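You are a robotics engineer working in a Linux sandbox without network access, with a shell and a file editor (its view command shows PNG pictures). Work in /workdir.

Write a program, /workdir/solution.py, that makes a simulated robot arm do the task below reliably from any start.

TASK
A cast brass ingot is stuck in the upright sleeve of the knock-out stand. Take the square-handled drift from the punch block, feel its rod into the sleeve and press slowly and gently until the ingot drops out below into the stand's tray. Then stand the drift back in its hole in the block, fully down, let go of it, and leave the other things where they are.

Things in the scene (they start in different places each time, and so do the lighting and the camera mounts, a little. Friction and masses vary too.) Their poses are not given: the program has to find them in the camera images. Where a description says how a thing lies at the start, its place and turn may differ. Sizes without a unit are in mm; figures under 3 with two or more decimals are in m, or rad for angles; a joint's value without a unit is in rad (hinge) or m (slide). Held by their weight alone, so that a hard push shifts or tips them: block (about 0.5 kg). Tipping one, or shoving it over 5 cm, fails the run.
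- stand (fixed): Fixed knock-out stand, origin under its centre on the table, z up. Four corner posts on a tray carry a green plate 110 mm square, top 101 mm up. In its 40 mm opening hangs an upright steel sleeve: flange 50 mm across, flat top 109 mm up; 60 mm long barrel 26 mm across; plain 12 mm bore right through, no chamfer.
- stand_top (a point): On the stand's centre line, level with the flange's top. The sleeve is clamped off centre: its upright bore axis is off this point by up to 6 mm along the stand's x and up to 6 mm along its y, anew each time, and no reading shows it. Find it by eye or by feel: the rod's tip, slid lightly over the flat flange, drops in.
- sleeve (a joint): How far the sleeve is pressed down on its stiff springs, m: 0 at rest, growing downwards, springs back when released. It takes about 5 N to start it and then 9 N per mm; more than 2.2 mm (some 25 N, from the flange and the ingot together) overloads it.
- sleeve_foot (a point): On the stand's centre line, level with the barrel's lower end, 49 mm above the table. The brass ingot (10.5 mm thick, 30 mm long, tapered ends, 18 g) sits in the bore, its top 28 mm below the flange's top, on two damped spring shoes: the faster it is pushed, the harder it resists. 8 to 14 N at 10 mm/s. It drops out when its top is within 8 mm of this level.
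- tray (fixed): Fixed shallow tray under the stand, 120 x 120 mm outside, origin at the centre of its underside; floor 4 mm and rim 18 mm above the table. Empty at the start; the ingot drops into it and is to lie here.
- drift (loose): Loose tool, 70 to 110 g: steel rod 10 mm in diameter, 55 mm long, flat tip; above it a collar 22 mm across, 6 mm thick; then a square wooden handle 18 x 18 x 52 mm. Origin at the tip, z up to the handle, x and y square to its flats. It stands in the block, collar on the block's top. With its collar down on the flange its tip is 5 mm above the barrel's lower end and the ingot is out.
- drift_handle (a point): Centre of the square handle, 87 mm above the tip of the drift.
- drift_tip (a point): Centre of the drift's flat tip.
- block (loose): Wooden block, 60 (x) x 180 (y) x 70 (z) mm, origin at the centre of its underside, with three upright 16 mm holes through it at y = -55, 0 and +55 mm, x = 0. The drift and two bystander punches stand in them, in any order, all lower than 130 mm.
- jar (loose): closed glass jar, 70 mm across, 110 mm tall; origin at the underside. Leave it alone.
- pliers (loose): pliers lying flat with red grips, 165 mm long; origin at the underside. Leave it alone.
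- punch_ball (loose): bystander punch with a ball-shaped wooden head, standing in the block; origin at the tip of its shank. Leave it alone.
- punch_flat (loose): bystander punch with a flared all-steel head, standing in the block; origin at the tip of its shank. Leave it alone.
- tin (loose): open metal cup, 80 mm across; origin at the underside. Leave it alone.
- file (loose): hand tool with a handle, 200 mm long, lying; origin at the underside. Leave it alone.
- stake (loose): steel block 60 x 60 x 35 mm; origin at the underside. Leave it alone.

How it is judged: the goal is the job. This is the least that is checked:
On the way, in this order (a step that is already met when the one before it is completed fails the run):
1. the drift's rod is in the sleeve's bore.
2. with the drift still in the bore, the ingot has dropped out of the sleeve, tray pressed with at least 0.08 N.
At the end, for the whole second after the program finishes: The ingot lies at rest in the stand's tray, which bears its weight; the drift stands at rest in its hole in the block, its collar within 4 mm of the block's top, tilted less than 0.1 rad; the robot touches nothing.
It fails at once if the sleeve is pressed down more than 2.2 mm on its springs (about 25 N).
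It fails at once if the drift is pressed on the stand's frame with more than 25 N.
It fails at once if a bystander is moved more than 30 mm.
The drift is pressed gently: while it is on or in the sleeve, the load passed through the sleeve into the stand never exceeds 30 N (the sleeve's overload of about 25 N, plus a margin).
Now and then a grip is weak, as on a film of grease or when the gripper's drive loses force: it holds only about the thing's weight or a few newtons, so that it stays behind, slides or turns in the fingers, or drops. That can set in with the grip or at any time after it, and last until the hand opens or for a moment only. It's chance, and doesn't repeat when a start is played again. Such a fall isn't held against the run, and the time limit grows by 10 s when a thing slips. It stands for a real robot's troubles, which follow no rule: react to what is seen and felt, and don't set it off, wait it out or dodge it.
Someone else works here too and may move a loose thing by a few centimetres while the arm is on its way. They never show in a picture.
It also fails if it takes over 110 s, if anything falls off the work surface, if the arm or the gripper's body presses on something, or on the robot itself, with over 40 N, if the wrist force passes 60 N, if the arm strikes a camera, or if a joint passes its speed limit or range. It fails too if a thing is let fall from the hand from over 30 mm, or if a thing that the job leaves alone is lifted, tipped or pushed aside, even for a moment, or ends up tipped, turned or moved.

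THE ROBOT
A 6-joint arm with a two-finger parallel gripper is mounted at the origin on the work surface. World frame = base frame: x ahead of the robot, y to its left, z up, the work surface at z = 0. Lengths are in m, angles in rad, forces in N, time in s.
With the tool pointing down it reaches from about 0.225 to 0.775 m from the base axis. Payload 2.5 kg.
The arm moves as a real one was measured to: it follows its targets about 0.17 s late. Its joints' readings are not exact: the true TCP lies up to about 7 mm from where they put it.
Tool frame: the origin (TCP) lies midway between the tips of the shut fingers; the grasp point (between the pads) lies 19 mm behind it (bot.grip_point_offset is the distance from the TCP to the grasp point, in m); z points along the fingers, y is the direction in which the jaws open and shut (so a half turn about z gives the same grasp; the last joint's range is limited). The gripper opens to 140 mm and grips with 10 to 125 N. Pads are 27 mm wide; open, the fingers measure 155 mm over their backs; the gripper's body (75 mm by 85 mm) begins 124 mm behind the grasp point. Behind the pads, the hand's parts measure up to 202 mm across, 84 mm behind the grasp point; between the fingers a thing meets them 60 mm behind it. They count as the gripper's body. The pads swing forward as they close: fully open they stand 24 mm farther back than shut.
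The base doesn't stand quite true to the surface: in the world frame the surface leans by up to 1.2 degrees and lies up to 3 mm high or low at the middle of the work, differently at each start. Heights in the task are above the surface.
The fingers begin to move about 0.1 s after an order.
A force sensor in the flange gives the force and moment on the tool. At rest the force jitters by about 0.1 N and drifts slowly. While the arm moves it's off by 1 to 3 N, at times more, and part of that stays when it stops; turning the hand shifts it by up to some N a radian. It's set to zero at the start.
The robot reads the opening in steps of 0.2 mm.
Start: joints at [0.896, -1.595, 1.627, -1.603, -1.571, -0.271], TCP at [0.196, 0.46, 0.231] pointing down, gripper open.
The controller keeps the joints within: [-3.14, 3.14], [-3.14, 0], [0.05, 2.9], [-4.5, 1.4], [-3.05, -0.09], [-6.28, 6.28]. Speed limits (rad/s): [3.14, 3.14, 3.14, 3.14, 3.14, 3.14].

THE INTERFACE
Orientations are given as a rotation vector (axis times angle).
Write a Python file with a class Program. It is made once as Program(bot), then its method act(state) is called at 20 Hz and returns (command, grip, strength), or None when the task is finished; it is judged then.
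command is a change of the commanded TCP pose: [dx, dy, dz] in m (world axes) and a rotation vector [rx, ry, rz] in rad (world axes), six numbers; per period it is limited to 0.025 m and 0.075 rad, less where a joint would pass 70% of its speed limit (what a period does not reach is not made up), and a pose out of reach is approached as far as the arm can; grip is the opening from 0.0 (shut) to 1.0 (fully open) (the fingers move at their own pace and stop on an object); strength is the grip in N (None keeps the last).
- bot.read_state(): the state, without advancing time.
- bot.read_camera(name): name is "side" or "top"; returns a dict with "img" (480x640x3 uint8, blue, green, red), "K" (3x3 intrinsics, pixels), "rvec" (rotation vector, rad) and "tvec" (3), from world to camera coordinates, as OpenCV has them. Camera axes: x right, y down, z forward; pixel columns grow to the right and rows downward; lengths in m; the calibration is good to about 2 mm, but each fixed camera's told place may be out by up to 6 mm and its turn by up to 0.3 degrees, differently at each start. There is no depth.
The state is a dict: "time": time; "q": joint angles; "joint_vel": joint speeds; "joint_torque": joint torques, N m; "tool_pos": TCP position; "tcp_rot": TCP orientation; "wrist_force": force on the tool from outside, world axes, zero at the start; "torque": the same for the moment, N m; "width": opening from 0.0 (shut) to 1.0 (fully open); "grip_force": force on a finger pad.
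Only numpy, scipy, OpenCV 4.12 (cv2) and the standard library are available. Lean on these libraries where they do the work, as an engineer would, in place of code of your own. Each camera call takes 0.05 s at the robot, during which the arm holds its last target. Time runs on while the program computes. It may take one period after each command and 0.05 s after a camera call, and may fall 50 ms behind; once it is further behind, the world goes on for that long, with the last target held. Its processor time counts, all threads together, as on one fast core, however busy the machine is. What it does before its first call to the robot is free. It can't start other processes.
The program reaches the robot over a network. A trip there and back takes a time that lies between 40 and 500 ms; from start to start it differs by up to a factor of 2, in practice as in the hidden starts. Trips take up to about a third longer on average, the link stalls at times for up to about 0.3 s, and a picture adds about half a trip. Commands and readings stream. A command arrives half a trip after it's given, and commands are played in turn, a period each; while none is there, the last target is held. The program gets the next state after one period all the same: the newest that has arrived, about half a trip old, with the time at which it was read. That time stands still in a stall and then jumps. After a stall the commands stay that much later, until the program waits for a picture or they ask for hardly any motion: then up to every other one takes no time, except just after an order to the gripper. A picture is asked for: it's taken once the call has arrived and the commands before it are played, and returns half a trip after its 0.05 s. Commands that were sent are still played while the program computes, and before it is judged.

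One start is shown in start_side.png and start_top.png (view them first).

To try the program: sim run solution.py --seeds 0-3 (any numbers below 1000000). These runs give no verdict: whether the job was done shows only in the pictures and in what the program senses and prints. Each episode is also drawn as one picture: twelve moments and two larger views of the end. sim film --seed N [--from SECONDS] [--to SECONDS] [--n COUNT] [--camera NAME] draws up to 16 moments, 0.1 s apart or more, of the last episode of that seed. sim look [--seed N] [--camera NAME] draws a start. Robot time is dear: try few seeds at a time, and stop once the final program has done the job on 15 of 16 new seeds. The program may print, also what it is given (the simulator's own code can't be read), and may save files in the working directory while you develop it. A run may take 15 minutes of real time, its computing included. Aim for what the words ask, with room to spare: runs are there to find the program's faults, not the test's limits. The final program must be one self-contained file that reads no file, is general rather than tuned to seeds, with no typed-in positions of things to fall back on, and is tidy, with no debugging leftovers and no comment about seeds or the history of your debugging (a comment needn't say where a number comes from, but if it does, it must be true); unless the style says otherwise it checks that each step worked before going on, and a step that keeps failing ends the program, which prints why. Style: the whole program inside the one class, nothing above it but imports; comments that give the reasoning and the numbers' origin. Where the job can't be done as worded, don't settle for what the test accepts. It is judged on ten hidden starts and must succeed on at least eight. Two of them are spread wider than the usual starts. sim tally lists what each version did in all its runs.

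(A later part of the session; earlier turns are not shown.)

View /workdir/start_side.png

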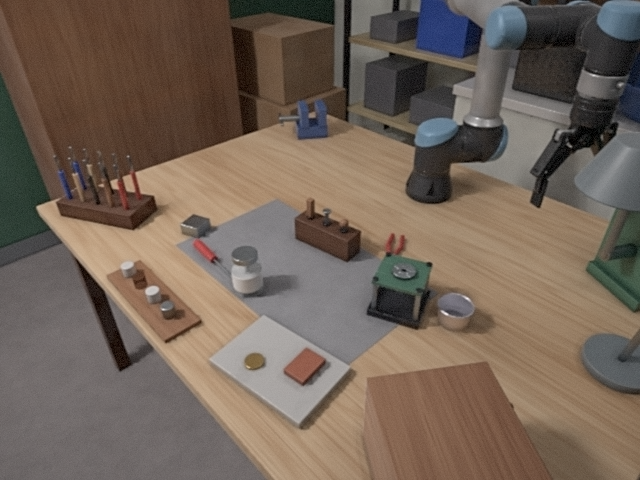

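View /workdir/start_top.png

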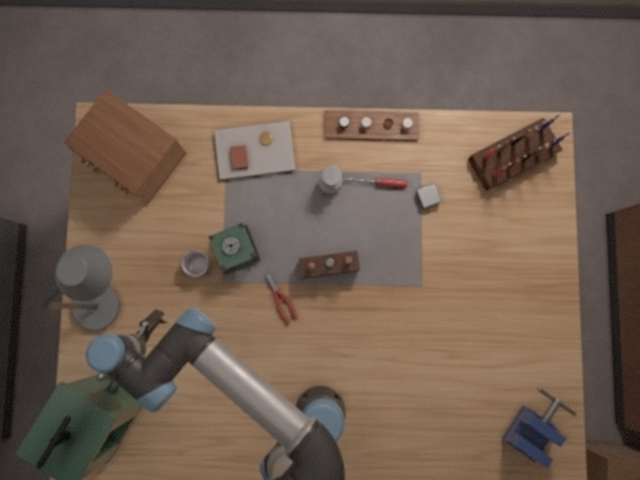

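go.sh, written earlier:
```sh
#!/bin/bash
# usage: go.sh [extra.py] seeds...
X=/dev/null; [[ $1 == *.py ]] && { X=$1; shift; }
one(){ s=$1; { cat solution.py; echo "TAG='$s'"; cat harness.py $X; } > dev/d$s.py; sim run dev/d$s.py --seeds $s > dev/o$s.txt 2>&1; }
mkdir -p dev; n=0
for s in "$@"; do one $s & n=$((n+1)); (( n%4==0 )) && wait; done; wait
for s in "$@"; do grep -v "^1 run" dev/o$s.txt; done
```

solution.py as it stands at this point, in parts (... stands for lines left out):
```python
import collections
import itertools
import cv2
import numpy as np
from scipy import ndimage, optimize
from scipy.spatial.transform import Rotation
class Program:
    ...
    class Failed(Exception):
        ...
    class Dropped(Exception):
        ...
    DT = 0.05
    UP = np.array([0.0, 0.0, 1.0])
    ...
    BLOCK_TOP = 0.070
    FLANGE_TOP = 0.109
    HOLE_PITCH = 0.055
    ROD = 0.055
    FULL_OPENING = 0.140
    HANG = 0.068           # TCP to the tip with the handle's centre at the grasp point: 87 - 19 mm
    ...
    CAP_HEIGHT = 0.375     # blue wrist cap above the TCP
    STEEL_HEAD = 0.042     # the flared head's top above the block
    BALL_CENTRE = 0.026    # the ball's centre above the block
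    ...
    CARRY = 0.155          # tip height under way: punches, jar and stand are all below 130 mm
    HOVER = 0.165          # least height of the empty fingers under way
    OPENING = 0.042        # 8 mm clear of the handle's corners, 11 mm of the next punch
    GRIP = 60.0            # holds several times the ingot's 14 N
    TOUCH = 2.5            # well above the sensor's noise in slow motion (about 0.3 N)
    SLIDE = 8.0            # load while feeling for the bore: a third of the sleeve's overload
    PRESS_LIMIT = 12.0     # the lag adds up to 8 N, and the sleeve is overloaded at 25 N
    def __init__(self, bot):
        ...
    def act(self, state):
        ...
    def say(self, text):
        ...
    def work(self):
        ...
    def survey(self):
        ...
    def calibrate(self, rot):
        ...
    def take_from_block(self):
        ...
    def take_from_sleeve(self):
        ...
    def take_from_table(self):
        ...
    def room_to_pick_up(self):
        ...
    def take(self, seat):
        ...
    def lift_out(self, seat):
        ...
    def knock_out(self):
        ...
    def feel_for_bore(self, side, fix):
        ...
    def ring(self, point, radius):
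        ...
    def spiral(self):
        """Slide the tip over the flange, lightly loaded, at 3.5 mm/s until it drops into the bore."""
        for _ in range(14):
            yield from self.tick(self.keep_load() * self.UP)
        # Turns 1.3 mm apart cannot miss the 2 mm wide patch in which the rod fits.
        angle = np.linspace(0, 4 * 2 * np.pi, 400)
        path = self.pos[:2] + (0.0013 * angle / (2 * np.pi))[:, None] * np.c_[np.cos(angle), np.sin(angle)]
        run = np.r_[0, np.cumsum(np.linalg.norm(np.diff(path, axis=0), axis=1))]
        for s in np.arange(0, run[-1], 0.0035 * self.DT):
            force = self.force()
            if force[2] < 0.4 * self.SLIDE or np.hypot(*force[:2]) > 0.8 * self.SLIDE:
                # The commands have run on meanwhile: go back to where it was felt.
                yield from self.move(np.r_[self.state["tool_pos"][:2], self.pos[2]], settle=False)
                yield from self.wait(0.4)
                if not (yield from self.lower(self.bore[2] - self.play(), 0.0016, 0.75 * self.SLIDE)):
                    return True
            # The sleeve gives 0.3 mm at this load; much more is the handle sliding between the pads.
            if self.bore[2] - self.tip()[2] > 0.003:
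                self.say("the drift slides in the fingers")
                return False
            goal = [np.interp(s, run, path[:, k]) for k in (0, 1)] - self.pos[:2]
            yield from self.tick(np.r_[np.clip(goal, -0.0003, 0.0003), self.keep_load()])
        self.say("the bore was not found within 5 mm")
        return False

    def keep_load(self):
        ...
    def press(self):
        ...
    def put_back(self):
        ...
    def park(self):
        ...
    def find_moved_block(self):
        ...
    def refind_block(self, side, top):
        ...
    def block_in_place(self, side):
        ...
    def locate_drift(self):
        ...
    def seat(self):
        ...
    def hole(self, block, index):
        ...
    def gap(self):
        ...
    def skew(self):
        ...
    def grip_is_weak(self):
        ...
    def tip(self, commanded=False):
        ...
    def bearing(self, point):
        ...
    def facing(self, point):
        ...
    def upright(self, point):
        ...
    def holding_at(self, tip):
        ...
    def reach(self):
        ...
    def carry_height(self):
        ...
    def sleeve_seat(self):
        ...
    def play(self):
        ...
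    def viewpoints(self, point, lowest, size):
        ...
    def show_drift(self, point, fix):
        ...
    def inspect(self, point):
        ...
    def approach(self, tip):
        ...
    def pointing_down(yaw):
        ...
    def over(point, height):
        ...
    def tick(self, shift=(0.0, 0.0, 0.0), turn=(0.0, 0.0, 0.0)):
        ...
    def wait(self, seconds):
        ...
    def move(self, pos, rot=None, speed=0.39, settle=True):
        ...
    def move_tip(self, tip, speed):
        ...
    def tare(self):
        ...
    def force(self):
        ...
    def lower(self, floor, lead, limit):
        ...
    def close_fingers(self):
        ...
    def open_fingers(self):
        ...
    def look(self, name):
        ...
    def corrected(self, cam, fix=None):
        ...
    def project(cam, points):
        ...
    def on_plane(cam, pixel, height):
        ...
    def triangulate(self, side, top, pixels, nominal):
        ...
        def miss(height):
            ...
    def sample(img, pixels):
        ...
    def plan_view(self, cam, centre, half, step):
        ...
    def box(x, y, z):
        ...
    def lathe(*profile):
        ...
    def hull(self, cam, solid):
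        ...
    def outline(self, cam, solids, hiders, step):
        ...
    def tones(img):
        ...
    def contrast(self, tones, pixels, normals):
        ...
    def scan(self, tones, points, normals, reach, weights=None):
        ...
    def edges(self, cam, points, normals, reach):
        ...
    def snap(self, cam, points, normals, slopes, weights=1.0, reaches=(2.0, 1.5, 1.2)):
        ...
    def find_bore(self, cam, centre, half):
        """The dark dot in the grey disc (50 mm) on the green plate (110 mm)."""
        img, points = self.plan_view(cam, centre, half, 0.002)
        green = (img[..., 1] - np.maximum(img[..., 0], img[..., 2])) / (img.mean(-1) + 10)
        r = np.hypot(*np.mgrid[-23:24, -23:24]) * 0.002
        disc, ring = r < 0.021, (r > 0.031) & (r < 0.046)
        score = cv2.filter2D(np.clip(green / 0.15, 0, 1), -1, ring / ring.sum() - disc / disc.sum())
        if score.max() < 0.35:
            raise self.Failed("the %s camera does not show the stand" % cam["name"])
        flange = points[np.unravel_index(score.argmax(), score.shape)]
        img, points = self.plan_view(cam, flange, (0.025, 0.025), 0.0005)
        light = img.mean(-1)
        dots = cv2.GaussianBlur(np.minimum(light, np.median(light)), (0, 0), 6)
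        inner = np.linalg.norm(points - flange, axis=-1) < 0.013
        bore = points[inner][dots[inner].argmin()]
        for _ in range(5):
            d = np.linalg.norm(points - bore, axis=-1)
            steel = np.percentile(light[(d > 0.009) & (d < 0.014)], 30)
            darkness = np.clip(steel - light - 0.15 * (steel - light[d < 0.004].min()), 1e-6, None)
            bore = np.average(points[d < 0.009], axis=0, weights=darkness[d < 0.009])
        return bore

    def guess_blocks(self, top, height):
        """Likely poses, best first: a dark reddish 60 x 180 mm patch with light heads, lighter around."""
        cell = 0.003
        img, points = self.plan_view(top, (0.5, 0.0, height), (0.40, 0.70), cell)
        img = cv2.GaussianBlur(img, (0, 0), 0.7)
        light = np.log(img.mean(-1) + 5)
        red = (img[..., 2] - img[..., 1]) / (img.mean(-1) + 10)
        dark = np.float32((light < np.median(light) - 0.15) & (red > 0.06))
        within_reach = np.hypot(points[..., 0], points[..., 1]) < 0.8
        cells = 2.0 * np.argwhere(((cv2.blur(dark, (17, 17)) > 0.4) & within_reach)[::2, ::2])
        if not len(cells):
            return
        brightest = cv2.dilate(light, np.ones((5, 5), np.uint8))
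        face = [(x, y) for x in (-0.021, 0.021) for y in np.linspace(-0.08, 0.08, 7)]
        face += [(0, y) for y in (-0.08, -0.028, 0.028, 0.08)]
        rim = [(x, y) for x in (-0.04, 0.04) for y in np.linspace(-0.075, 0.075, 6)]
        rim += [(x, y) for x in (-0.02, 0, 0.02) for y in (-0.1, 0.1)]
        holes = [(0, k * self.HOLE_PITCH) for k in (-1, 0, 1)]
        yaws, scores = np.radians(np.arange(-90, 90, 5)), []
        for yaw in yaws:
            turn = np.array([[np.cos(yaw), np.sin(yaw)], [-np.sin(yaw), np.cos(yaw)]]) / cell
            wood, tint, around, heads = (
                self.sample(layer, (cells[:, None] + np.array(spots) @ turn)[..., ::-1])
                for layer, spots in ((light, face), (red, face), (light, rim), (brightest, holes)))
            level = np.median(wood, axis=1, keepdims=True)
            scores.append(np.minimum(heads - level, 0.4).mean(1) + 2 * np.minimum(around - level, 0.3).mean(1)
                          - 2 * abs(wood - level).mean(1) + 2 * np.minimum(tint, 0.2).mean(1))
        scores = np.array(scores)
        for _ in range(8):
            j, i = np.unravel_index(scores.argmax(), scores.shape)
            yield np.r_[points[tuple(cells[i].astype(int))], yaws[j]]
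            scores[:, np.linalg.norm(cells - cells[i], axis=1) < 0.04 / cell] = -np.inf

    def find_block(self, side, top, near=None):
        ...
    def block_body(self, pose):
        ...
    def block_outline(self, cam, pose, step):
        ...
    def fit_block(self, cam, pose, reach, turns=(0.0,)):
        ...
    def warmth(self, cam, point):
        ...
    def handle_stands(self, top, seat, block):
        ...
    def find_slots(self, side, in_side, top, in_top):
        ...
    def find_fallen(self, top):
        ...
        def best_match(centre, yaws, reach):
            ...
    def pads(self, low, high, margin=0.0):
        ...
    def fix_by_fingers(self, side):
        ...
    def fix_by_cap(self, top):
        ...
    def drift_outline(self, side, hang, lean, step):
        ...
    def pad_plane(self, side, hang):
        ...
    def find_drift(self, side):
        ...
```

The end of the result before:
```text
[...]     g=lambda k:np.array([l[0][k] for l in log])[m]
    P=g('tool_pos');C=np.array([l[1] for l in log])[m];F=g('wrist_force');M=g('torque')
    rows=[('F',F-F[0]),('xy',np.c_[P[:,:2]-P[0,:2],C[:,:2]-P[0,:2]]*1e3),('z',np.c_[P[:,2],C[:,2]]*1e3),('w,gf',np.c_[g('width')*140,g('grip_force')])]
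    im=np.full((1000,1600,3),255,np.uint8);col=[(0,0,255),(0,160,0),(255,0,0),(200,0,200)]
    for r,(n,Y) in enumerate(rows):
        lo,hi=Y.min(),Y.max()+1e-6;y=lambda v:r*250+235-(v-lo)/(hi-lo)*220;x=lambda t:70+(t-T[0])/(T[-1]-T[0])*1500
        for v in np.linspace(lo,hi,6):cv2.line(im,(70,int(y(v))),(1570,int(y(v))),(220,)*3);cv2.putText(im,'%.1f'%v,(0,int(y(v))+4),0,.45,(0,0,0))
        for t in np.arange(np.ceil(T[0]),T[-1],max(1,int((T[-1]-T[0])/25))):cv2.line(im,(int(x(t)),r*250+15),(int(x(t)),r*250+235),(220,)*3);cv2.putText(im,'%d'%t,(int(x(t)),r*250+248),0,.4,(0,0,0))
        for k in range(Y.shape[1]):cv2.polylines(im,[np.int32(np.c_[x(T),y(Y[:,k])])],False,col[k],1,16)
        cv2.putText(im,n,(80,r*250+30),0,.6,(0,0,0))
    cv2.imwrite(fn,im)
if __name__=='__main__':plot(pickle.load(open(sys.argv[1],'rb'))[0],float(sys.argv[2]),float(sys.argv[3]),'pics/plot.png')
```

```bash
cd /workdir && ls -t pics | head -20; cat x_inj.py; sim tally --help 2>&1 | head; sim film --help | head -20; cat ing.py
```

```text
z1.png
plot.png
film_66_101.png
film_65_107.png
film_65_106.png
film_65_105.png
film_65_104.png
film_65_103.png
film_65_102.png
film_65_101.png
film_65_100.png
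film_55_18.png
film_56_16.png
film_57_17.png
z0.png
film_51_18.png
film_53_16.png
film_54_15.png
film_52_17.png
film_50_9.png

class Program(Program):
    done=set()
    def once(s,k):
        if k in s.done:return False
        s.done.add(k);return True
    def block_in_place(s,side):
        # a stale belief stands in for a moved block, before the pick and before the return
        if TAG=='15' and s.once('moved'+s.where): s.block=s.block+([.02,.025,0,.15] if s.where=='block' else [0,-.03,0,0])
        return Base.block_in_place(s,side)
    def survey(s):
        Base.survey(s)
        if TAG=='16': s.slots.reverse()
    def lift_out(s,seat):
        if TAG=='17' and s.once('left%d'%s.ingot_out):   # drift left behind in block, later in sleeve
            w=s.where;s.where='x';s.opening=.03
            yield from s.wait(.7)
            yield from s.move(s.pos+[0,0,.052],speed=.08);s.opening=0;s.where=w
            yield from s.wait(1.5)
        yield from Base.lift_out(s,seat)
    def grip_is_weak(s):
        if TAG=='18' and s.where=='hand' and s.bore is not None and 'renewed' not in s.done and np.linalg.norm(s.tip()[:2]-s.bore[:2])<.01 and s.tip()[2]<s.bore[2]+.005: return True
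        if s.where=='sleeve':s.done.add('renewed')
        return Base.grip_is_weak(s)
    def approach(s,tip):
        if TAG=='18' and s.once('off'):tip=tip+[.004,0,0]
        yield from Base.approach(s,tip)
usage: sim tally [-h] [program]

positional arguments:
  program

options:
  -h, --help  show this help message and exit
usage: sim film [-h] [--seed SEED] [--from START] [--to STOP] [--n N]
                [--camera CAMERA]

options:
  -h, --help       show this help message and exit
  --seed SEED
  --from START
  --to STOP
  --n N
  --camera CAMERA
import pickle,sys,numpy as np,cv2
from solution import Program
ims=[]
for sd in sys.argv[1:]:
  log,pics=pickle.load(open(f'caps/last_{sd}.pk','rb'));p=Program(None)
  S=[k for k in pics if k['cam']['name']=='side']
  for k in (S[-3],S[-1]) if len(sys.argv)<4 else S[-1:]:
    cam=dict(k['cam'],img=np.float32(k['cam']['img']));p.fix=k['fix'];cam=p.corrected(cam);B=pics[-1]['bore']
    c=p.project(cam,B-[0,0,.07]).astype(int)-[40,40];Z=6
    im=np.uint8(np.clip(2*cv2.resize(cam['img'][c[1]:c[1]+80,c[0]:c[0]+80],None,fx=Z,fy=Z,interpolation=cv2.INTER_CUBIC),0,255))
    for q in p.project(cam,B-np.outer([0,.06,.075,.105],[0,0,1])):cv2.circle(im,tuple(((q-c+.5)*Z-.5).round().astype(int)),1,(0,0,255),-1)
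    cv2.putText(im,sd,(3,20),0,.6,(0,0,255),2);ims.append(im)
ims+=[ims[0]*0]*(-len(ims)%4)
cv2.imwrite('pics/z1.png',np.vstack([np.hstack(ims[i:i+4]) for i in range(0,len(ims),4)]))
```

View /workdir/pics/film_65_100.png

View /workdir/pics/film_53_16.png

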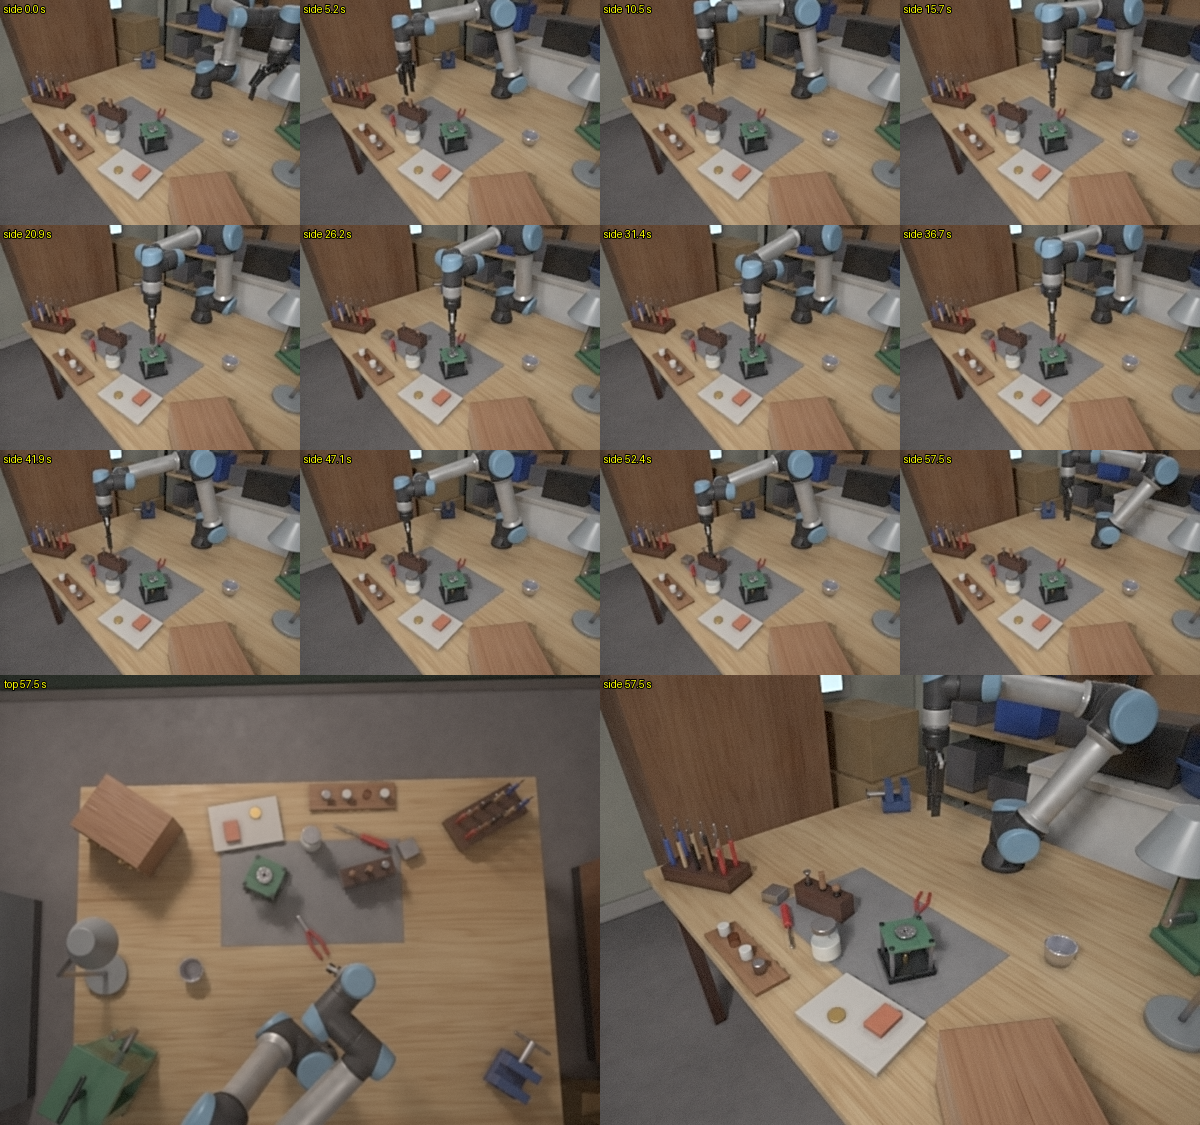

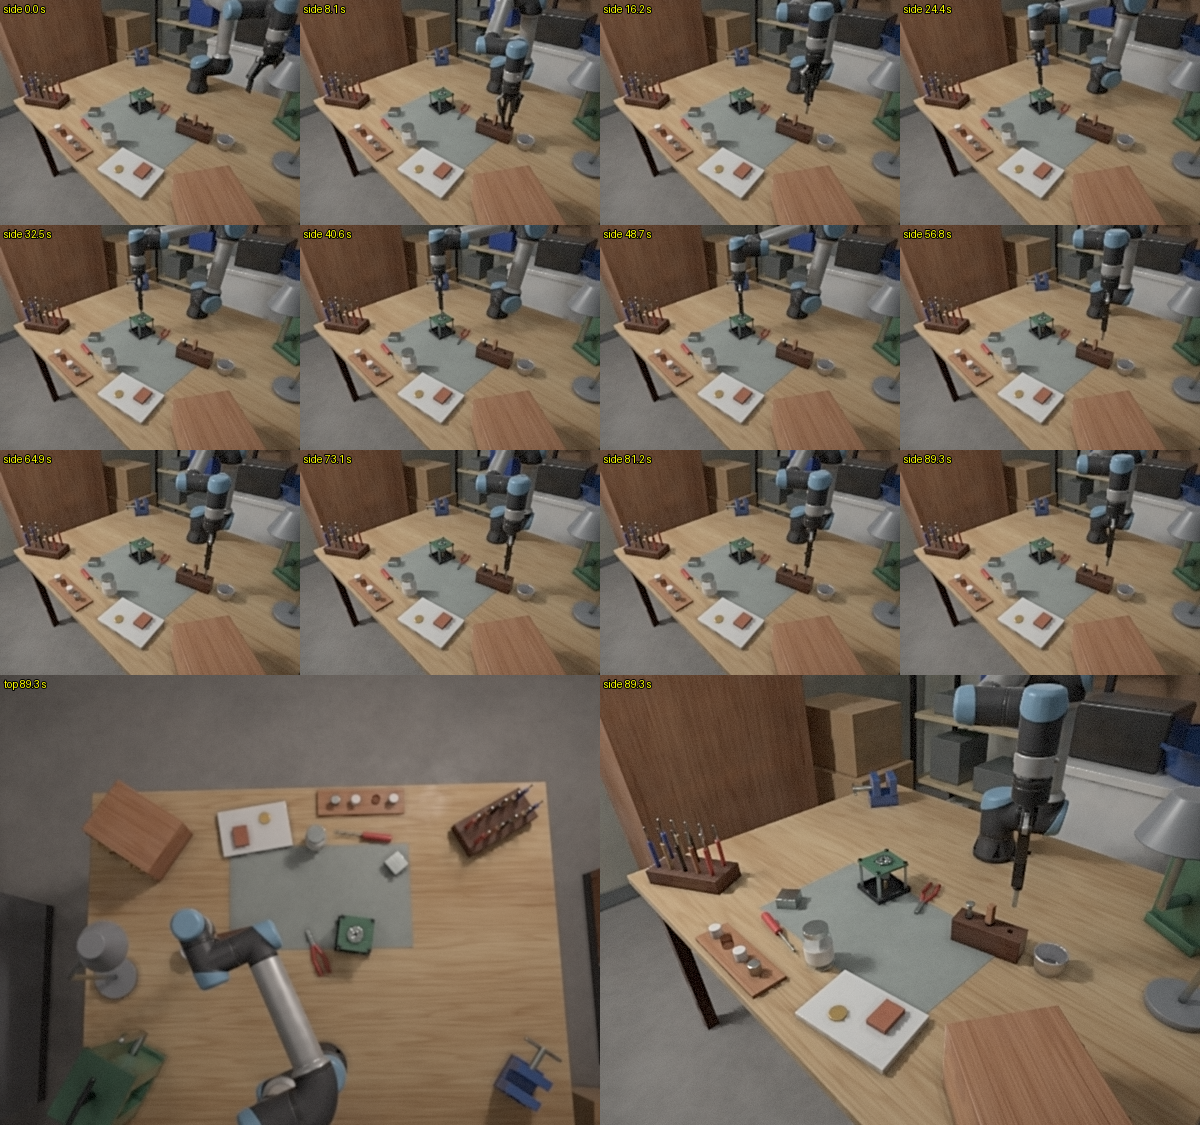

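```bash
cd /workdir && cat > ends.py <<'E'
import sys,glob,cv2,numpy as np
rows=[]
for f in sys.argv[1:]:
    im=cv2.imread(f);big=im[675:,600:];first=cv2.resize(im[:225,:300],(600,450),interpolation=cv2.INTER_CUBIC)
    b=big.astype(float);g=(b[...,1]-np.maximum(b[...,0],b[...,2]))>12;g[:,440:]=0;g[:150]=0
    s=cv2.blur(np.float32(g),(41,25));y,x=np.unravel_index(s.argmax(),s.shape)
    z=cv2.resize(big[y-25:y+65,x-50:x+50],(300,270),interpolation=cv2.INTER_CUBIC);z=np.uint8(np.clip(z*1.7,0,255))
    cv2.putText(z,f[-7:-4],(3,20),0,.6,(0,0,255),2)
    rows.append(np.hstack([first[130:400,100:480],big[130:400,100:480],z]))
for k in range(0,len(rows),4):cv2.imwrite('pics/ends%d.png'%(k//4),np.vstack(rows[k:k+4]))
E
python ends.py pics/film_65_10?.png
```

View /workdir/pics/ends0.png

View /workdir/pics/ends1.png

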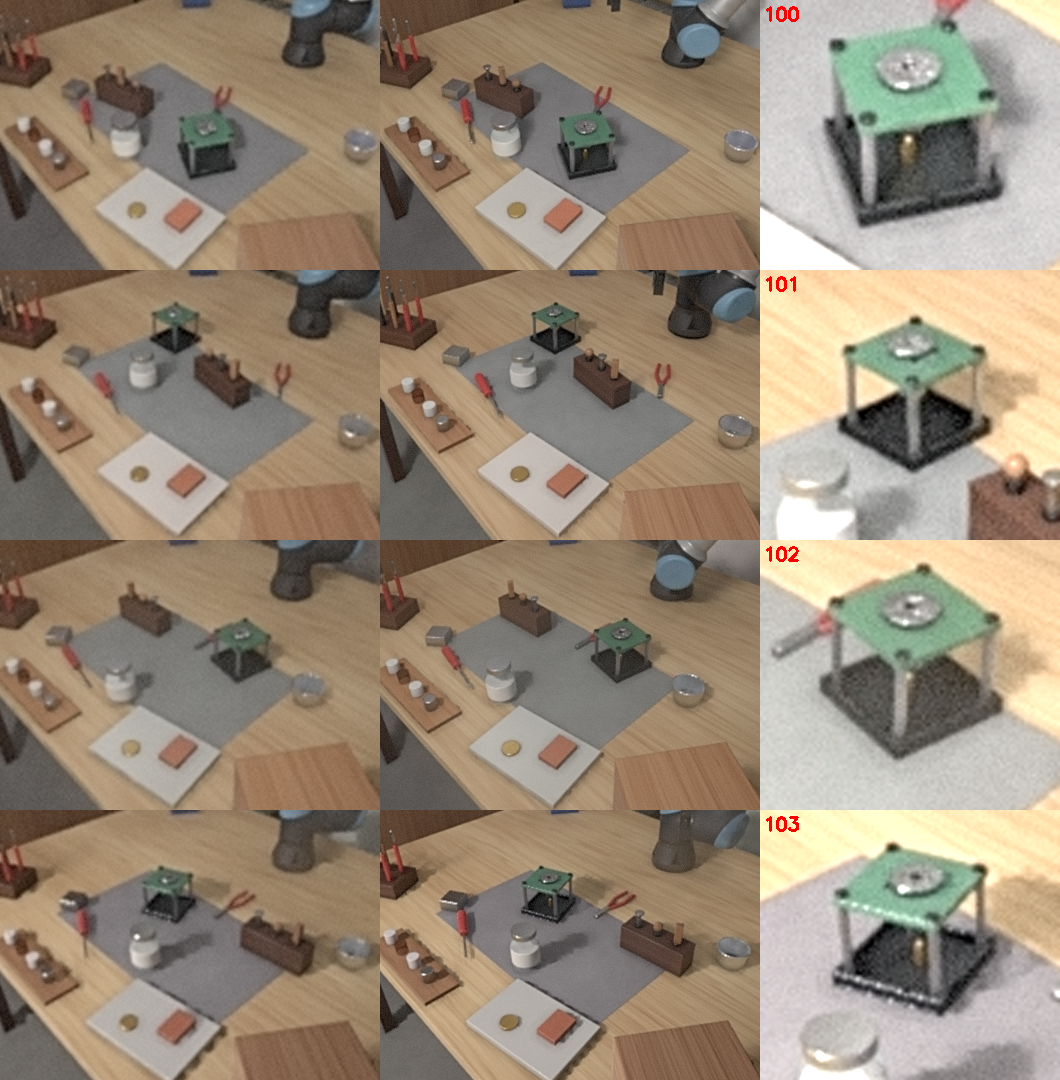

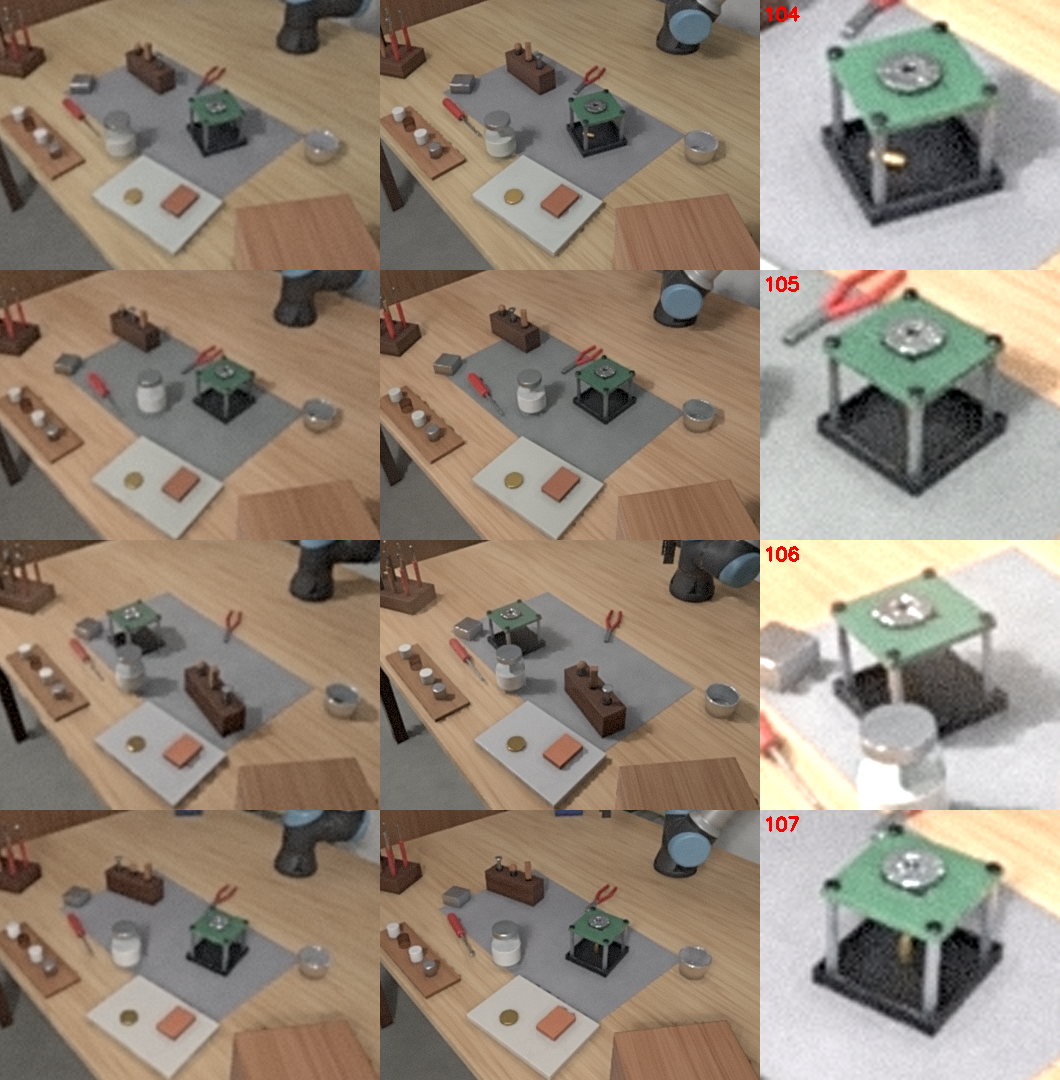

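```bash
cd /workdir && cat > t9.py <<'E'
import pickle,glob,numpy as np,cv2
from scipy import optimize
from solution import Program
np.set_printoptions(precision=1,suppress=True,linewidth=200)
src=open('t8.py').read();p=Program(None);exec(src[src.index('def rim'):src.index('D=[]')])
D=[]
for f in sorted(glob.glob('caps/last_*.pk')):
  try:
    log,pics=pickle.load(open(f,'rb'));F=lambda k:dict(k['cam'],img=np.float32(k['cam']['img']))
    idx=[i for i in range(3,len(pics)) if pics[i]['cam']['name']=='top' and pics[i]['where']=='hand']
    if not idx: continue
    i=idx[0];ks,kt=pics[i-1],pics[i]
    p=Program(None);side,top=F(pics[0]),F(pics[1]);p.side=side;p.backdrop={c['name']:p.tones(c['img']) for c in(side,top)}
    bt=p.find_bore(top,(.5,0,.109),(.36,.62));bs=p.find_bore(side,bt,(.08,.08))
    rs=rim(side,bs-[0,0,.004],177)[0];rs=rim(side,rs,177)[0]+[0,0,.004];rt=rim(top,bt-[0,0,.004],177)[0]+[0,0,.004]
    p.state=ks['state'];p.pos=np.array(p.state['tool_pos']);p.rot=ks['rot'];p.hang=ks['hang'];p.fix=ks['fix']
    s=p.corrected(F(ks));seen=p.find_drift(s)
    s=p.corrected(s,p.rot.apply(p.hang-seen[0]));t=F(kt);t=p.corrected(t,p.fix_by_cap(t))
    T=np.array([l[0]['tool_pos'] for l in log if l[0]['time']>kt['state']['time']])+p.rot.apply(p.hang)
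    near=T[np.linalg.norm(T[:,:2]-bs[:2],axis=1)<.03];deep=near[near[:,2].argmin()]
    if deep[2]>.075: print(f,'no press');continue
    v=(side['C']-bs)[:2];v/=np.linalg.norm(v);M=np.array([[*v,0],[-v[1],v[0],0],[0,0,1]])
    truth=deep+[0,0,.0555];row=[]
    for a,b in((bs,bt),(rs,rt),((bs+rs)/2,(bt+rt)/2)):
        px=p.project(side,a),p.project(top,b)
        row+=[*(M@(p.triangulate(s,t,px,.109)-truth)),(M@(p.on_plane(s,px[0],truth[2])-truth))[0]]
    row+=[*(M@(p.on_plane(t,px[1],truth[2])-truth))[:2]]
    row=np.array(row)*1e3;print('%-18s'%f,row[:4],row[4:8],row[8:12],row[12:])
    if abs(row[2])<8:D.append(row)
  except Exception as e:print(f,repr(e))
print(np.mean(D,0));print(np.std(D,0))
E
python t9.py
```

```text
caps/last_0.pk     [-1.4  0.  -2.3  1.5] [-0.8  1.5 -0.4 -0.3] [-1.1  0.8 -1.4  0.6] [-1.4  2.1]
caps/last_101.pk no press
caps/last_11.pk    [-4.9 -0.1 -4.2 -0.1] [-4.5  1.3 -1.9 -2.4] [-4.7  0.6 -3.  -1.2] [-5.2  3.2]
caps/last_12.pk    [ 0.5  0.4 -3.1  5.4] [ 2.1  0.8 -0.7  3.2] [ 1.3  0.6 -1.9  4.3] [1.6 3. ]
caps/last_13.pk    [ 1.9 -0.3 -1.3  4.1] [2.1 1.5 0.5 1.2] [ 2.   0.6 -0.4  2.7] [2.2 2.4]
caps/last_14.pk    [-0.1 -0.1 -1.9  3.1] [-0.5  1.4 -0.  -0.5] [-0.3  0.6 -1.   1.3] [0.  4.1]
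caps/last_15.pk    [-4.5 -0.3 -3.5  0.2] [-4.2  0.  -1.3 -2.4] [-4.3 -0.1 -2.4 -1.1] [-4.4  5.8]
caps/last_16.pk    [-2.  -1.1 -2.6  2.7] [-1.5  0.6 -0.8 -0. ] [-1.7 -0.2 -1.7  1.4] [-1.6  1.7]
caps/last_17.pk    [-3.3 -0.5 -2.8  0.3] [-3.8 -0.4 -2.1 -1.2] [-3.6 -0.4 -2.4 -0.4] [-3.9  4.6]
caps/last_18.pk    [ 2.3 -1.   0.4  1.7] [2.1 1.7 1.  0.7] [2.2 0.3 0.7 1.2] [2.9 5.1]
caps/last_2.pk     [-1.6 -0.4 -3.   2.2] [-0.8  1.  -0.6 -0.1] [-1.2  0.3 -1.8  1.1] [-1.4  1.6]
caps/last_3.pk     [-0.9 -1.6 -2.6  3.4] [-1.3  0.5 -1.5  1.2] [-1.1 -0.5 -2.   2.3] [-0.8  2.8]
caps/last_4.pk     [-1.8  0.2 -1.5  0.3] [-1.5  2.4  0.2 -1.8] [-1.6  1.3 -0.6 -0.7] [-1.6  4.5]
caps/last_5.pk     [-0.7  0.1 -1.7  2. ] [-0.3  0.8 -0.3  0.3] [-0.5  0.5 -1.   1.1] [-0.3  3.6]
caps/last_6.pk     [-4.7 -1.6 -4.4  1.2] [-5.3  0.  -3.7 -0.2] [-5.  -0.8 -4.1  0.5] [-5.5  1.3]
caps/last_7.pk     [ 0.8 -0.8 -1.3  2.7] [ 0.5  0.1 -0.5  1.3] [ 0.6 -0.4 -0.9  2. ] [0.7 1. ]
caps/last_8.pk     [-3.4  0.1 -3.   0.6] [-3.1  1.1 -1.1 -1.6] [-3.3  0.6 -2.1 -0.5] [-3.5  1.1]
caps/last_a2.pk no press
caps/last_a3.pk no press
caps/last_a4.pk TypeError("'NoneType' object is not subscriptable")
caps/last_a5.pk    [-0.7  0.1 -1.7  2. ] [-0.3  0.8 -0.3  0.3] [-0.5  0.5 -1.   1.1] [-0.3  3.6]
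caps/last_b10.pk   [-2.4 -0.  -2.3  0.6] [-2.7  1.5 -1.3 -1. ] [-2.5  0.7 -1.8 -0.2] [-2.6  5.9]
caps/last_b11.pk   [-4.9 -0.1 -4.2 -0.1] [-4.5  1.3 -1.9 -2.4] [-4.7  0.6 -3.  -1.2] [-5.2  3.2]
caps/last_b12.pk   [ 0.5  0.4 -3.1  5.4] [ 2.1  0.8 -0.7  3.2] [ 1.3  0.6 -1.9  4.3] [1.6 3. ]
caps/last_b13.pk   [ 1.9 -0.3 -1.3  4.1] [2.1 1.5 0.5 1.2] [ 2.   0.6 -0.4  2.7] [2.2 2.4]
caps/last_b14.pk   [-0.1 -0.1 -1.9  3.1] [-0.5  1.4 -0.  -0.5] [-0.3  0.6 -1.   1.3] [0.  4.1]
caps/last_b2.pk    [-1.6 -0.4 -3.   2.2] [-0.8  1.  -0.6 -0.1] [-1.2  0.3 -1.8  1.1] [-1.4  1.6]
caps/last_b3.pk    [-1.2 -1.4 -1.9  2. ] [-1.6  0.6 -0.8 -0.2] [-1.4 -0.4 -1.4  0.9] [-1.   3.7]
caps/last_b4.pk    [-1.8  0.2 -1.5  0.3] [-1.5  2.4  0.2 -1.8] [-1.6  1.3 -0.6 -0.7] [-1.6  4.5]
caps/last_b6.pk    [-4.7 -1.6 -4.4  1.2] [-5.3  0.  -3.7 -0.2] [-5.  -0.8 -4.1  0.5] [-5.5  1.3]
caps/last_b7.pk    [ 0.8 -0.8 -1.3  2.7] [ 0.5  0.1 -0.5  1.3] [ 0.6 -0.4 -0.9  2. ] [0.7 1. ]
caps/last_b8.pk    [-3.4  0.1 -3.   0.6] [-3.1  1.1 -1.1 -1.6] [-3.3  0.6 -2.1 -0.5] [-3.5  1.1]
caps/last_b9.pk    [ 0.2 -0.2 -1.1  2.1] [-0.2  0.5 -1.3  2. ] [-0.   0.2 -1.2  2.1] [0.2 2.8]
caps/last_f0.pk    [-1.4  0.  -2.3  1.5] [-0.8  1.5 -0.4 -0.3] [-1.1  0.8 -1.4  0.6] [-1.4  2.1]
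caps/last_f3.pk    [-0.9 -1.6 -2.6  3.4] [-1.3  0.5 -1.5  1.2] [-1.1 -0.5 -2.   2.3] [-0.8  2.8]
[-1.4 -0.4 -2.4  2.  -1.2  0.9 -0.9 -0.  -1.3  0.3 -1.6  1.  -1.3  2.9]
[2.  0.6 1.1 1.5 2.2 0.7 1.  1.4 2.1 0.6 1.  1.4 2.3 1.4]
```

```bash
cd /workdir && cat > t10.py <<'E'
import pickle,numpy as np,cv2
from scipy import optimize
from solution import Program
np.set_printoptions(precision=1,suppress=True,linewidth=200)
import os
if not os.path.exists('caps/truth.pk'):
  out=[]
  for sd in '0 11 12 13 14 15 16 17 18 2 3 4 5 6 7 8 b9 b10'.split():
    log,pics=pickle.load(open(f'caps/last_{sd}.pk','rb'));F=lambda k:dict(k['cam'],img=np.float32(k['cam']['img']))
    i=[i for i in range(3,len(pics)) if pics[i]['cam']['name']=='top' and pics[i]['where']=='hand'][0];ks,kt=pics[i-1],pics[i]
    p=Program(None);side,top=F(pics[0]),F(pics[1]);p.side=side;p.backdrop={c['name']:p.tones(c['img']) for c in(side,top)}
    p.state=ks['state'];p.pos=np.array(p.state['tool_pos']);p.rot=ks['rot'];p.hang=ks['hang'];p.fix=ks['fix']
    s=p.corrected(F(ks));seen=p.find_drift(s);s=p.corrected(s,p.rot.apply(p.hang-seen[0]));t=F(kt);t=p.corrected(t,p.fix_by_cap(t))
    T=np.array([l[0]['tool_pos'] for l in log if l[0]['time']>kt['state']['time']])+p.rot.apply(p.hang)
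    near=T[np.linalg.norm(T[:,:2]-kt['bore'][:2],axis=1)<.04];out.append((sd,side,top,s['C'],t['C'],near[near[:,2].argmin()]+[0,0,.0555]))
  pickle.dump(out,open('caps/truth.pk','wb'))
out=pickle.load(open('caps/truth.pk','rb'))
def ev(p,verbose=False):
  D=[]
  for sd,side,top,cs,ct,truth in out:
    bt=p.find_bore(top,(.5,0,.109),(.36,.62));bs=p.find_bore(side,bt,(.08,.08));s,t=dict(side,C=cs),dict(top,C=ct)
    v=(side['C']-bs)[:2];v/=np.linalg.norm(v);M=np.array([[*v,0],[-v[1],v[0],0],[0,0,1]]);px=p.project(side,bs),p.project(top,bt)
    D.append(np.r_[M@(p.triangulate(s,t,px,.109)-truth),(M@(p.on_plane(s,px[0],truth[2])-truth))[0]]*1e3)
    if verbose:print(sd,D[-1])
  print(np.mean(D,0),np.std(D,0),np.abs(D).max(0))
class Q(Program):
    def find_bore(s,cam,centre,half):
        img, points = s.plan_view(cam, centre, half, 0.002)
        green = (img[..., 1] - np.maximum(img[..., 0], img[..., 2])) / (img.mean(-1) + 10)
        r = np.hypot(*np.mgrid[-23:24, -23:24]) * 0.002
        disc, ring = r < 0.021, (r > 0.031) & (r < 0.046)
        score = cv2.filter2D(np.clip(green / 0.15, 0, 1), -1, ring / ring.sum() - disc / disc.sum())
        c = points[np.unravel_index(score.argmax(), score.shape)]
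        c = s.on_plane(cam,s.project(cam,c),c[2]-.004)
        a=np.linspace(0,2*np.pi,60,endpoint=False);rays=np.c_[np.cos(a),np.sin(a),0*a];r=np.arange(.014,.0401,.0005)
        for _ in range(4):
            img=s.sample(cam['img'],s.project(cam,c+r[:,None]*rays[:,None]))
            g=img[...,1]-(img[...,0]+img[...,2])/2
            g=g*(100/(img.mean(-1)+10))**s.pw
            g=cv2.blur(g,(1,3))
            lo=np.median(g[:,r<.018]);hi=g[:,r>.033].mean(1,keepdims=True)
            R=r[-1]+.00025-.0005*np.clip((g-lo)/np.maximum(hi-lo,5),-.1,1.1).sum(1)
            f=optimize.least_squares(lambda x:(rays[:,:2]@x[:2]+.025+x[2]-R)*1e3,np.zeros(3),loss='soft_l1',f_scale=.5)
            c=c+np.r_[f.x[:2],0]
        return c+[0,0,.004]
if __name__=='__main__':
  ev(Program(None))
  for pw in(0,.5,1,1.5):
    q=Q(None);q.pw=pw;print(pw);ev(q)
E
python t10.py
```

```text
[-1.5 -0.4 -2.3  1.9] [2.1 0.6 1.1 1.5] [4.9 1.6 4.4 5.4]
0
[-1.3  0.9 -0.9 -0.1] [2.2 0.7 1.  1.5] [5.3 2.4 3.8 3.2]
0.5
[-1.1  0.8 -0.4 -0.6] [2.2 0.7 1.1 1.4] [5.1 2.2 3.4 3. ]
1
[-1.   0.6 -0.  -1. ] [2.2 0.7 1.1 1.4] [5.  2.  3.1 3.5]
1.5
[-0.9  0.5  0.3 -1.3] [2.2 0.7 1.1 1.5] [4.9 1.9 2.8 3.7]
```

```bash
cd /workdir && python - <<'E'
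s=open('solution.py').read()
a=s.index('        img, points = self.plan_view(cam, flange, (0.025, 0.025), 0.0005)')
b=s.index('    def guess_blocks')
s=s[:a]+'''        # The outline of the 8 mm thick flange is centred half way up it.
        half_up = 0.004 * self.UP
        centre = self.on_plane(cam, self.project(cam, flange), flange[2] - half_up[2])
        angles, step = np.radians(np.arange(0, 360, 6)), 0.0005
        rays, radii = np.c_[np.cos(angles), np.sin(angles), 0 * angles], np.arange(0.014, 0.0401, step)
        for _ in range(4):
            img = self.sample(cam["img"], self.project(cam, centre + radii[:, None] * rays[:, None]))
            green = cv2.blur(img @ [-0.5, 1.0, -0.5], (1, 3))
            steel, plate = np.median(green[:, radii < 0.018]), green[:, radii > 0.033].mean(1, keepdims=True)
            # However blurred the rim, the amount of green along a ray tells where it is crossed.
            rim = radii[-1] - step * np.clip((green - steel) / np.maximum(plate - steel, 5), -0.1, 1.1).sum(1)
            circle = optimize.least_squares(lambda x: rays[:, :2] @ x[:2] + x[2] - 1e3 * rim, (0, 0, 25),
                                            loss="soft_l1", f_scale=0.5).x
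            centre[:2] += 1e-3 * circle[:2]
        return centre + half_up

'''+s[b:]
s=s.replace('''"""The dark dot in the grey disc (50 mm) on the green plate (110 mm)."""''','''"""The centre of the grey flange (50 mm) on the green plate (110 mm); glints can hide the bore itself."""''')
s=s.replace('''        for _ in range(14):
            yield from self.tick(self.keep_load() * self.UP)''','''        yield from self.wait(0.3)   # the reading must catch up with the touch before the load is adjusted
        for _ in range(10):
            yield from self.tick(self.keep_load() * self.UP)''')
open('solution.py','w').write(s)
E
python - <<'E'
import os,sys;os.chdir('/workdir');sys.path.insert(0,'.')
from t10 import *
ev(Program(None),True)
E
cd /workdir; cat t1.py; ./go.sh x_dbg.py 101
```

```text
0 [-0.8  1.5 -0.4 -0.3]
11 [-4.5  1.3 -1.9 -2.3]
12 [ 2.2  0.8 -0.7  3.2]
13 [2.1 1.5 0.5 1.2]
14 [-0.5  1.4 -0.  -0.5]
15 [-4.2  0.  -1.3 -2.4]
16 [-1.5  0.6 -0.8 -0. ]
17 [-3.8 -0.4 -2.1 -1.2]
18 [2.1 1.7 0.9 0.7]
2 [-0.7  1.  -0.5 -0.1]
3 [-1.3  0.5 -1.5  1.2]
4 [-1.5  2.4  0.2 -1.8]
5 [-0.3  0.8 -0.3  0.3]
6 [-5.3  0.  -3.8 -0.2]
7 [ 0.5  0.1 -0.6  1.3]
8 [-3.1  1.1 -1.2 -1.5]
b9 [-0.2  0.5 -1.3  2.1]
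b10 [-2.7  1.5 -1.3 -1. ]
[-1.3  0.9 -0.9 -0.1] [2.2 0.7 1.  1.5] [5.3 2.4 3.8 3.2]
import pickle,time,cv2,numpy as np;ims=[]
from solution import Program
np.set_printoptions(precision=2,suppress=True,linewidth=200)
truth=[1,1,1,2,0,2,1,1,0,0,0,0,1,0,1,1]
class B:
    def __init__(s,d):s.d=d
    def read_camera(s,n):return s.d[n][0]
for s in range(16):
    d=pickle.load(open(f'caps/s{s}.pk','rb'));p=Program(B(d));p.state=d['st'];t=time.process_time();p.survey();t=time.process_time()-t
    side,top=p.look('side'),p.look('top');a,b=p.find_block(side,top)
    u=np.cross([0,0,1],side['C']-a[:3]);u/=np.linalg.norm(u)
    print(s,p.slot==truth[s],'%.2f'%t,b,'lat resid %.1f yaw %.1f'%((a[:3]-b[:3]-p.disagreement[:3])@u*1e3,57.3*(a[3]-b[3])))
    f=p.fit_block(side,a,4)[1],p.fit_block(top,b,4)[1]
    print('   support',np.array(f),[round(p.fit_block(side,a+d,4)[1],2) for d in([0,.03,0,0],[.03,0,0,0],[-.02,-.03,0,0])])
    c=p.project(side,a[:3]).astype(int)-[48,36];im=np.uint8(np.clip(1.5*cv2.resize(side['img'][c[1]:c[1]+96,c[0]:c[0]+96],None,fx=4,fy=4,interpolation=cv2.INTER_CUBIC),0,255))
    for q in p.block_outline(side,a,2)[0]:cv2.circle(im,tuple(((q-c+.5)*4-.5).round().astype(int)),0,(0,255,255))
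    ims.append(im)
cv2.imwrite('pics/z1.png',np.vstack([np.hstack(ims[i:i+4]) for i in range(0,16,4)]))
seed 101: ran (35.31 s, 0.17 s of it while the program computed)
  peaks (forces smoothed over 0.04 s; joint_speed as a share of its limit): {'wrist_N': 11.67, 'joint_speed': 0.43}
  printed:
      6.9 s  gripped the drift
       seen (array([ 3.1,  0. , 67.3]), np.float64(0.4)) tip-bore [ 71. 344.  46.]
       seen (array([ 5. ,  0. , 68.6]), np.float64(0.8)) tip-bore [-0.  0. 46.]
     20.9 s  the rod is in the bore
     31.9 s  collar on the flange, 54.6 mm deep
    Stopped: debug end
seed 101 drawn, picture: /workdir/pics/film_67_101.png
```

```bash
cd /workdir && sed -i 's/p.slot==/p.slots[0]==/' t1.py && python t1.py | paste - - | cut -c1-170; awk 'length>120' solution.py; grep -n "4 mm until\|bore_pixels" solution.py; md5sum solution.py
```

```text
0 True 0.19 [ 0.54 -0.03  0.07  0.14] lat resid -3.8 yaw 0.4	   support [1. 1.] [np.float64(1.0), np.float64(0.98), np.float64(1.0)]
1 True 0.20 [ 0.47  0.31  0.07 -0.05] lat resid 3.1 yaw -0.8	   support [1. 1.] [np.float64(0.63), np.float64(1.0), np.float64(0.47)]
2 True 0.17 [ 0.59 -0.19  0.07 -0.28] lat resid -1.6 yaw 0.8	   support [0.78 0.95] [np.float64(0.72), np.float64(0.37), np.float64(0.79)]
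3 True 0.16 [ 0.47  0.2   0.07 -0.2 ] lat resid -2.4 yaw -0.5	   support [0.97 1.  ] [np.float64(0.8), np.float64(0.92), np.float64(0.7)]
4 True 0.17 [ 0.5  -0.26  0.07 -0.19] lat resid -3.4 yaw -0.1	   support [0.99 1.  ] [np.float64(0.99), np.float64(0.99), np.float64(0.99)]
5 True 0.16 [ 0.52  0.27  0.07 -0.28] lat resid 0.5 yaw 0.6	   support [1. 1.] [np.float64(0.54), np.float64(0.35), np.float64(0.77)]
6 True 0.19 [ 0.52 -0.09  0.07 -0.1 ] lat resid -0.2 yaw -0.0	   support [0.99 1.  ] [np.float64(1.0), np.float64(0.99), np.float64(0.99)]
7 True 0.16 [0.58 0.27 0.07 0.2 ] lat resid 1.4 yaw 0.3	   support [1. 1.] [np.float64(0.6), np.float64(0.7), np.float64(0.55)]
8 True 0.18 [ 0.55 -0.24  0.07 -0.08] lat resid -2.1 yaw 0.0	   support [1. 1.] [np.float64(1.0), np.float64(1.0), np.float64(1.0)]
9 True 0.19 [0.5  0.17 0.07 0.25] lat resid 0.5 yaw 0.7	   support [1. 1.] [np.float64(1.0), np.float64(1.0), np.float64(1.0)]
10 True 0.17 [ 0.52 -0.22  0.07  0.2 ] lat resid -3.7 yaw 0.6	   support [1. 1.] [np.float64(1.0), np.float64(1.0), np.float64(1.0)]
11 True 0.14 [ 0.58 -0.08  0.07 -0.21] lat resid -1.8 yaw -0.6	   support [0.77 1.  ] [np.float64(0.47), np.float64(0.19), np.float64(0.76)]
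12 True 0.16 [ 0.6   0.28  0.07 -0.23] lat resid 6.0 yaw -0.2	   support [0.99 1.  ] [np.float64(0.52), np.float64(0.23), np.float64(0.52)]
13 True 0.17 [ 0.55  0.16  0.07 -0.3 ] lat resid 2.5 yaw 0.1	   support [0.98 1.  ] [np.float64(1.0), np.float64(0.32), np.float64(0.98)]
14 True 0.17 [0.51 0.2  0.07 0.14] lat resid -0.5 yaw -0.9	   support [1. 1.] [np.float64(0.55), np.float64(0.99), np.float64(0.52)]
15 True 0.15 [ 0.5  -0.31  0.07 -0.1 ] lat resid -1.4 yaw 0.4	   support [0.88 1.  ] [np.float64(0.88), np.float64(0.88), np.float64(0.88)]
71:        self.bore = self.bore_pixels = None     # the bore's mouth; where each camera first saw it
131:        self.bore_pixels = self.project(side, bore_side), self.project(top, bore_top)
278:                                     self.bore_pixels, self.FLANGE_TOP)
279:        # The flange's height is known to about 4 mm until it has been touched.
303:            yield from self.approach(self.on_plane(side, self.bore_pixels[0], level) + 0.007 * self.UP)
304:        self.bore = self.on_plane(side, self.bore_pixels[0], level)
437:        sleeve = self.over(self.on_plane(top, self.bore_pixels[1], self.bore[2]), self.sleeve_seat()[2])
7af6230dafd263298fccecd8001e5c24  solution.py
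```

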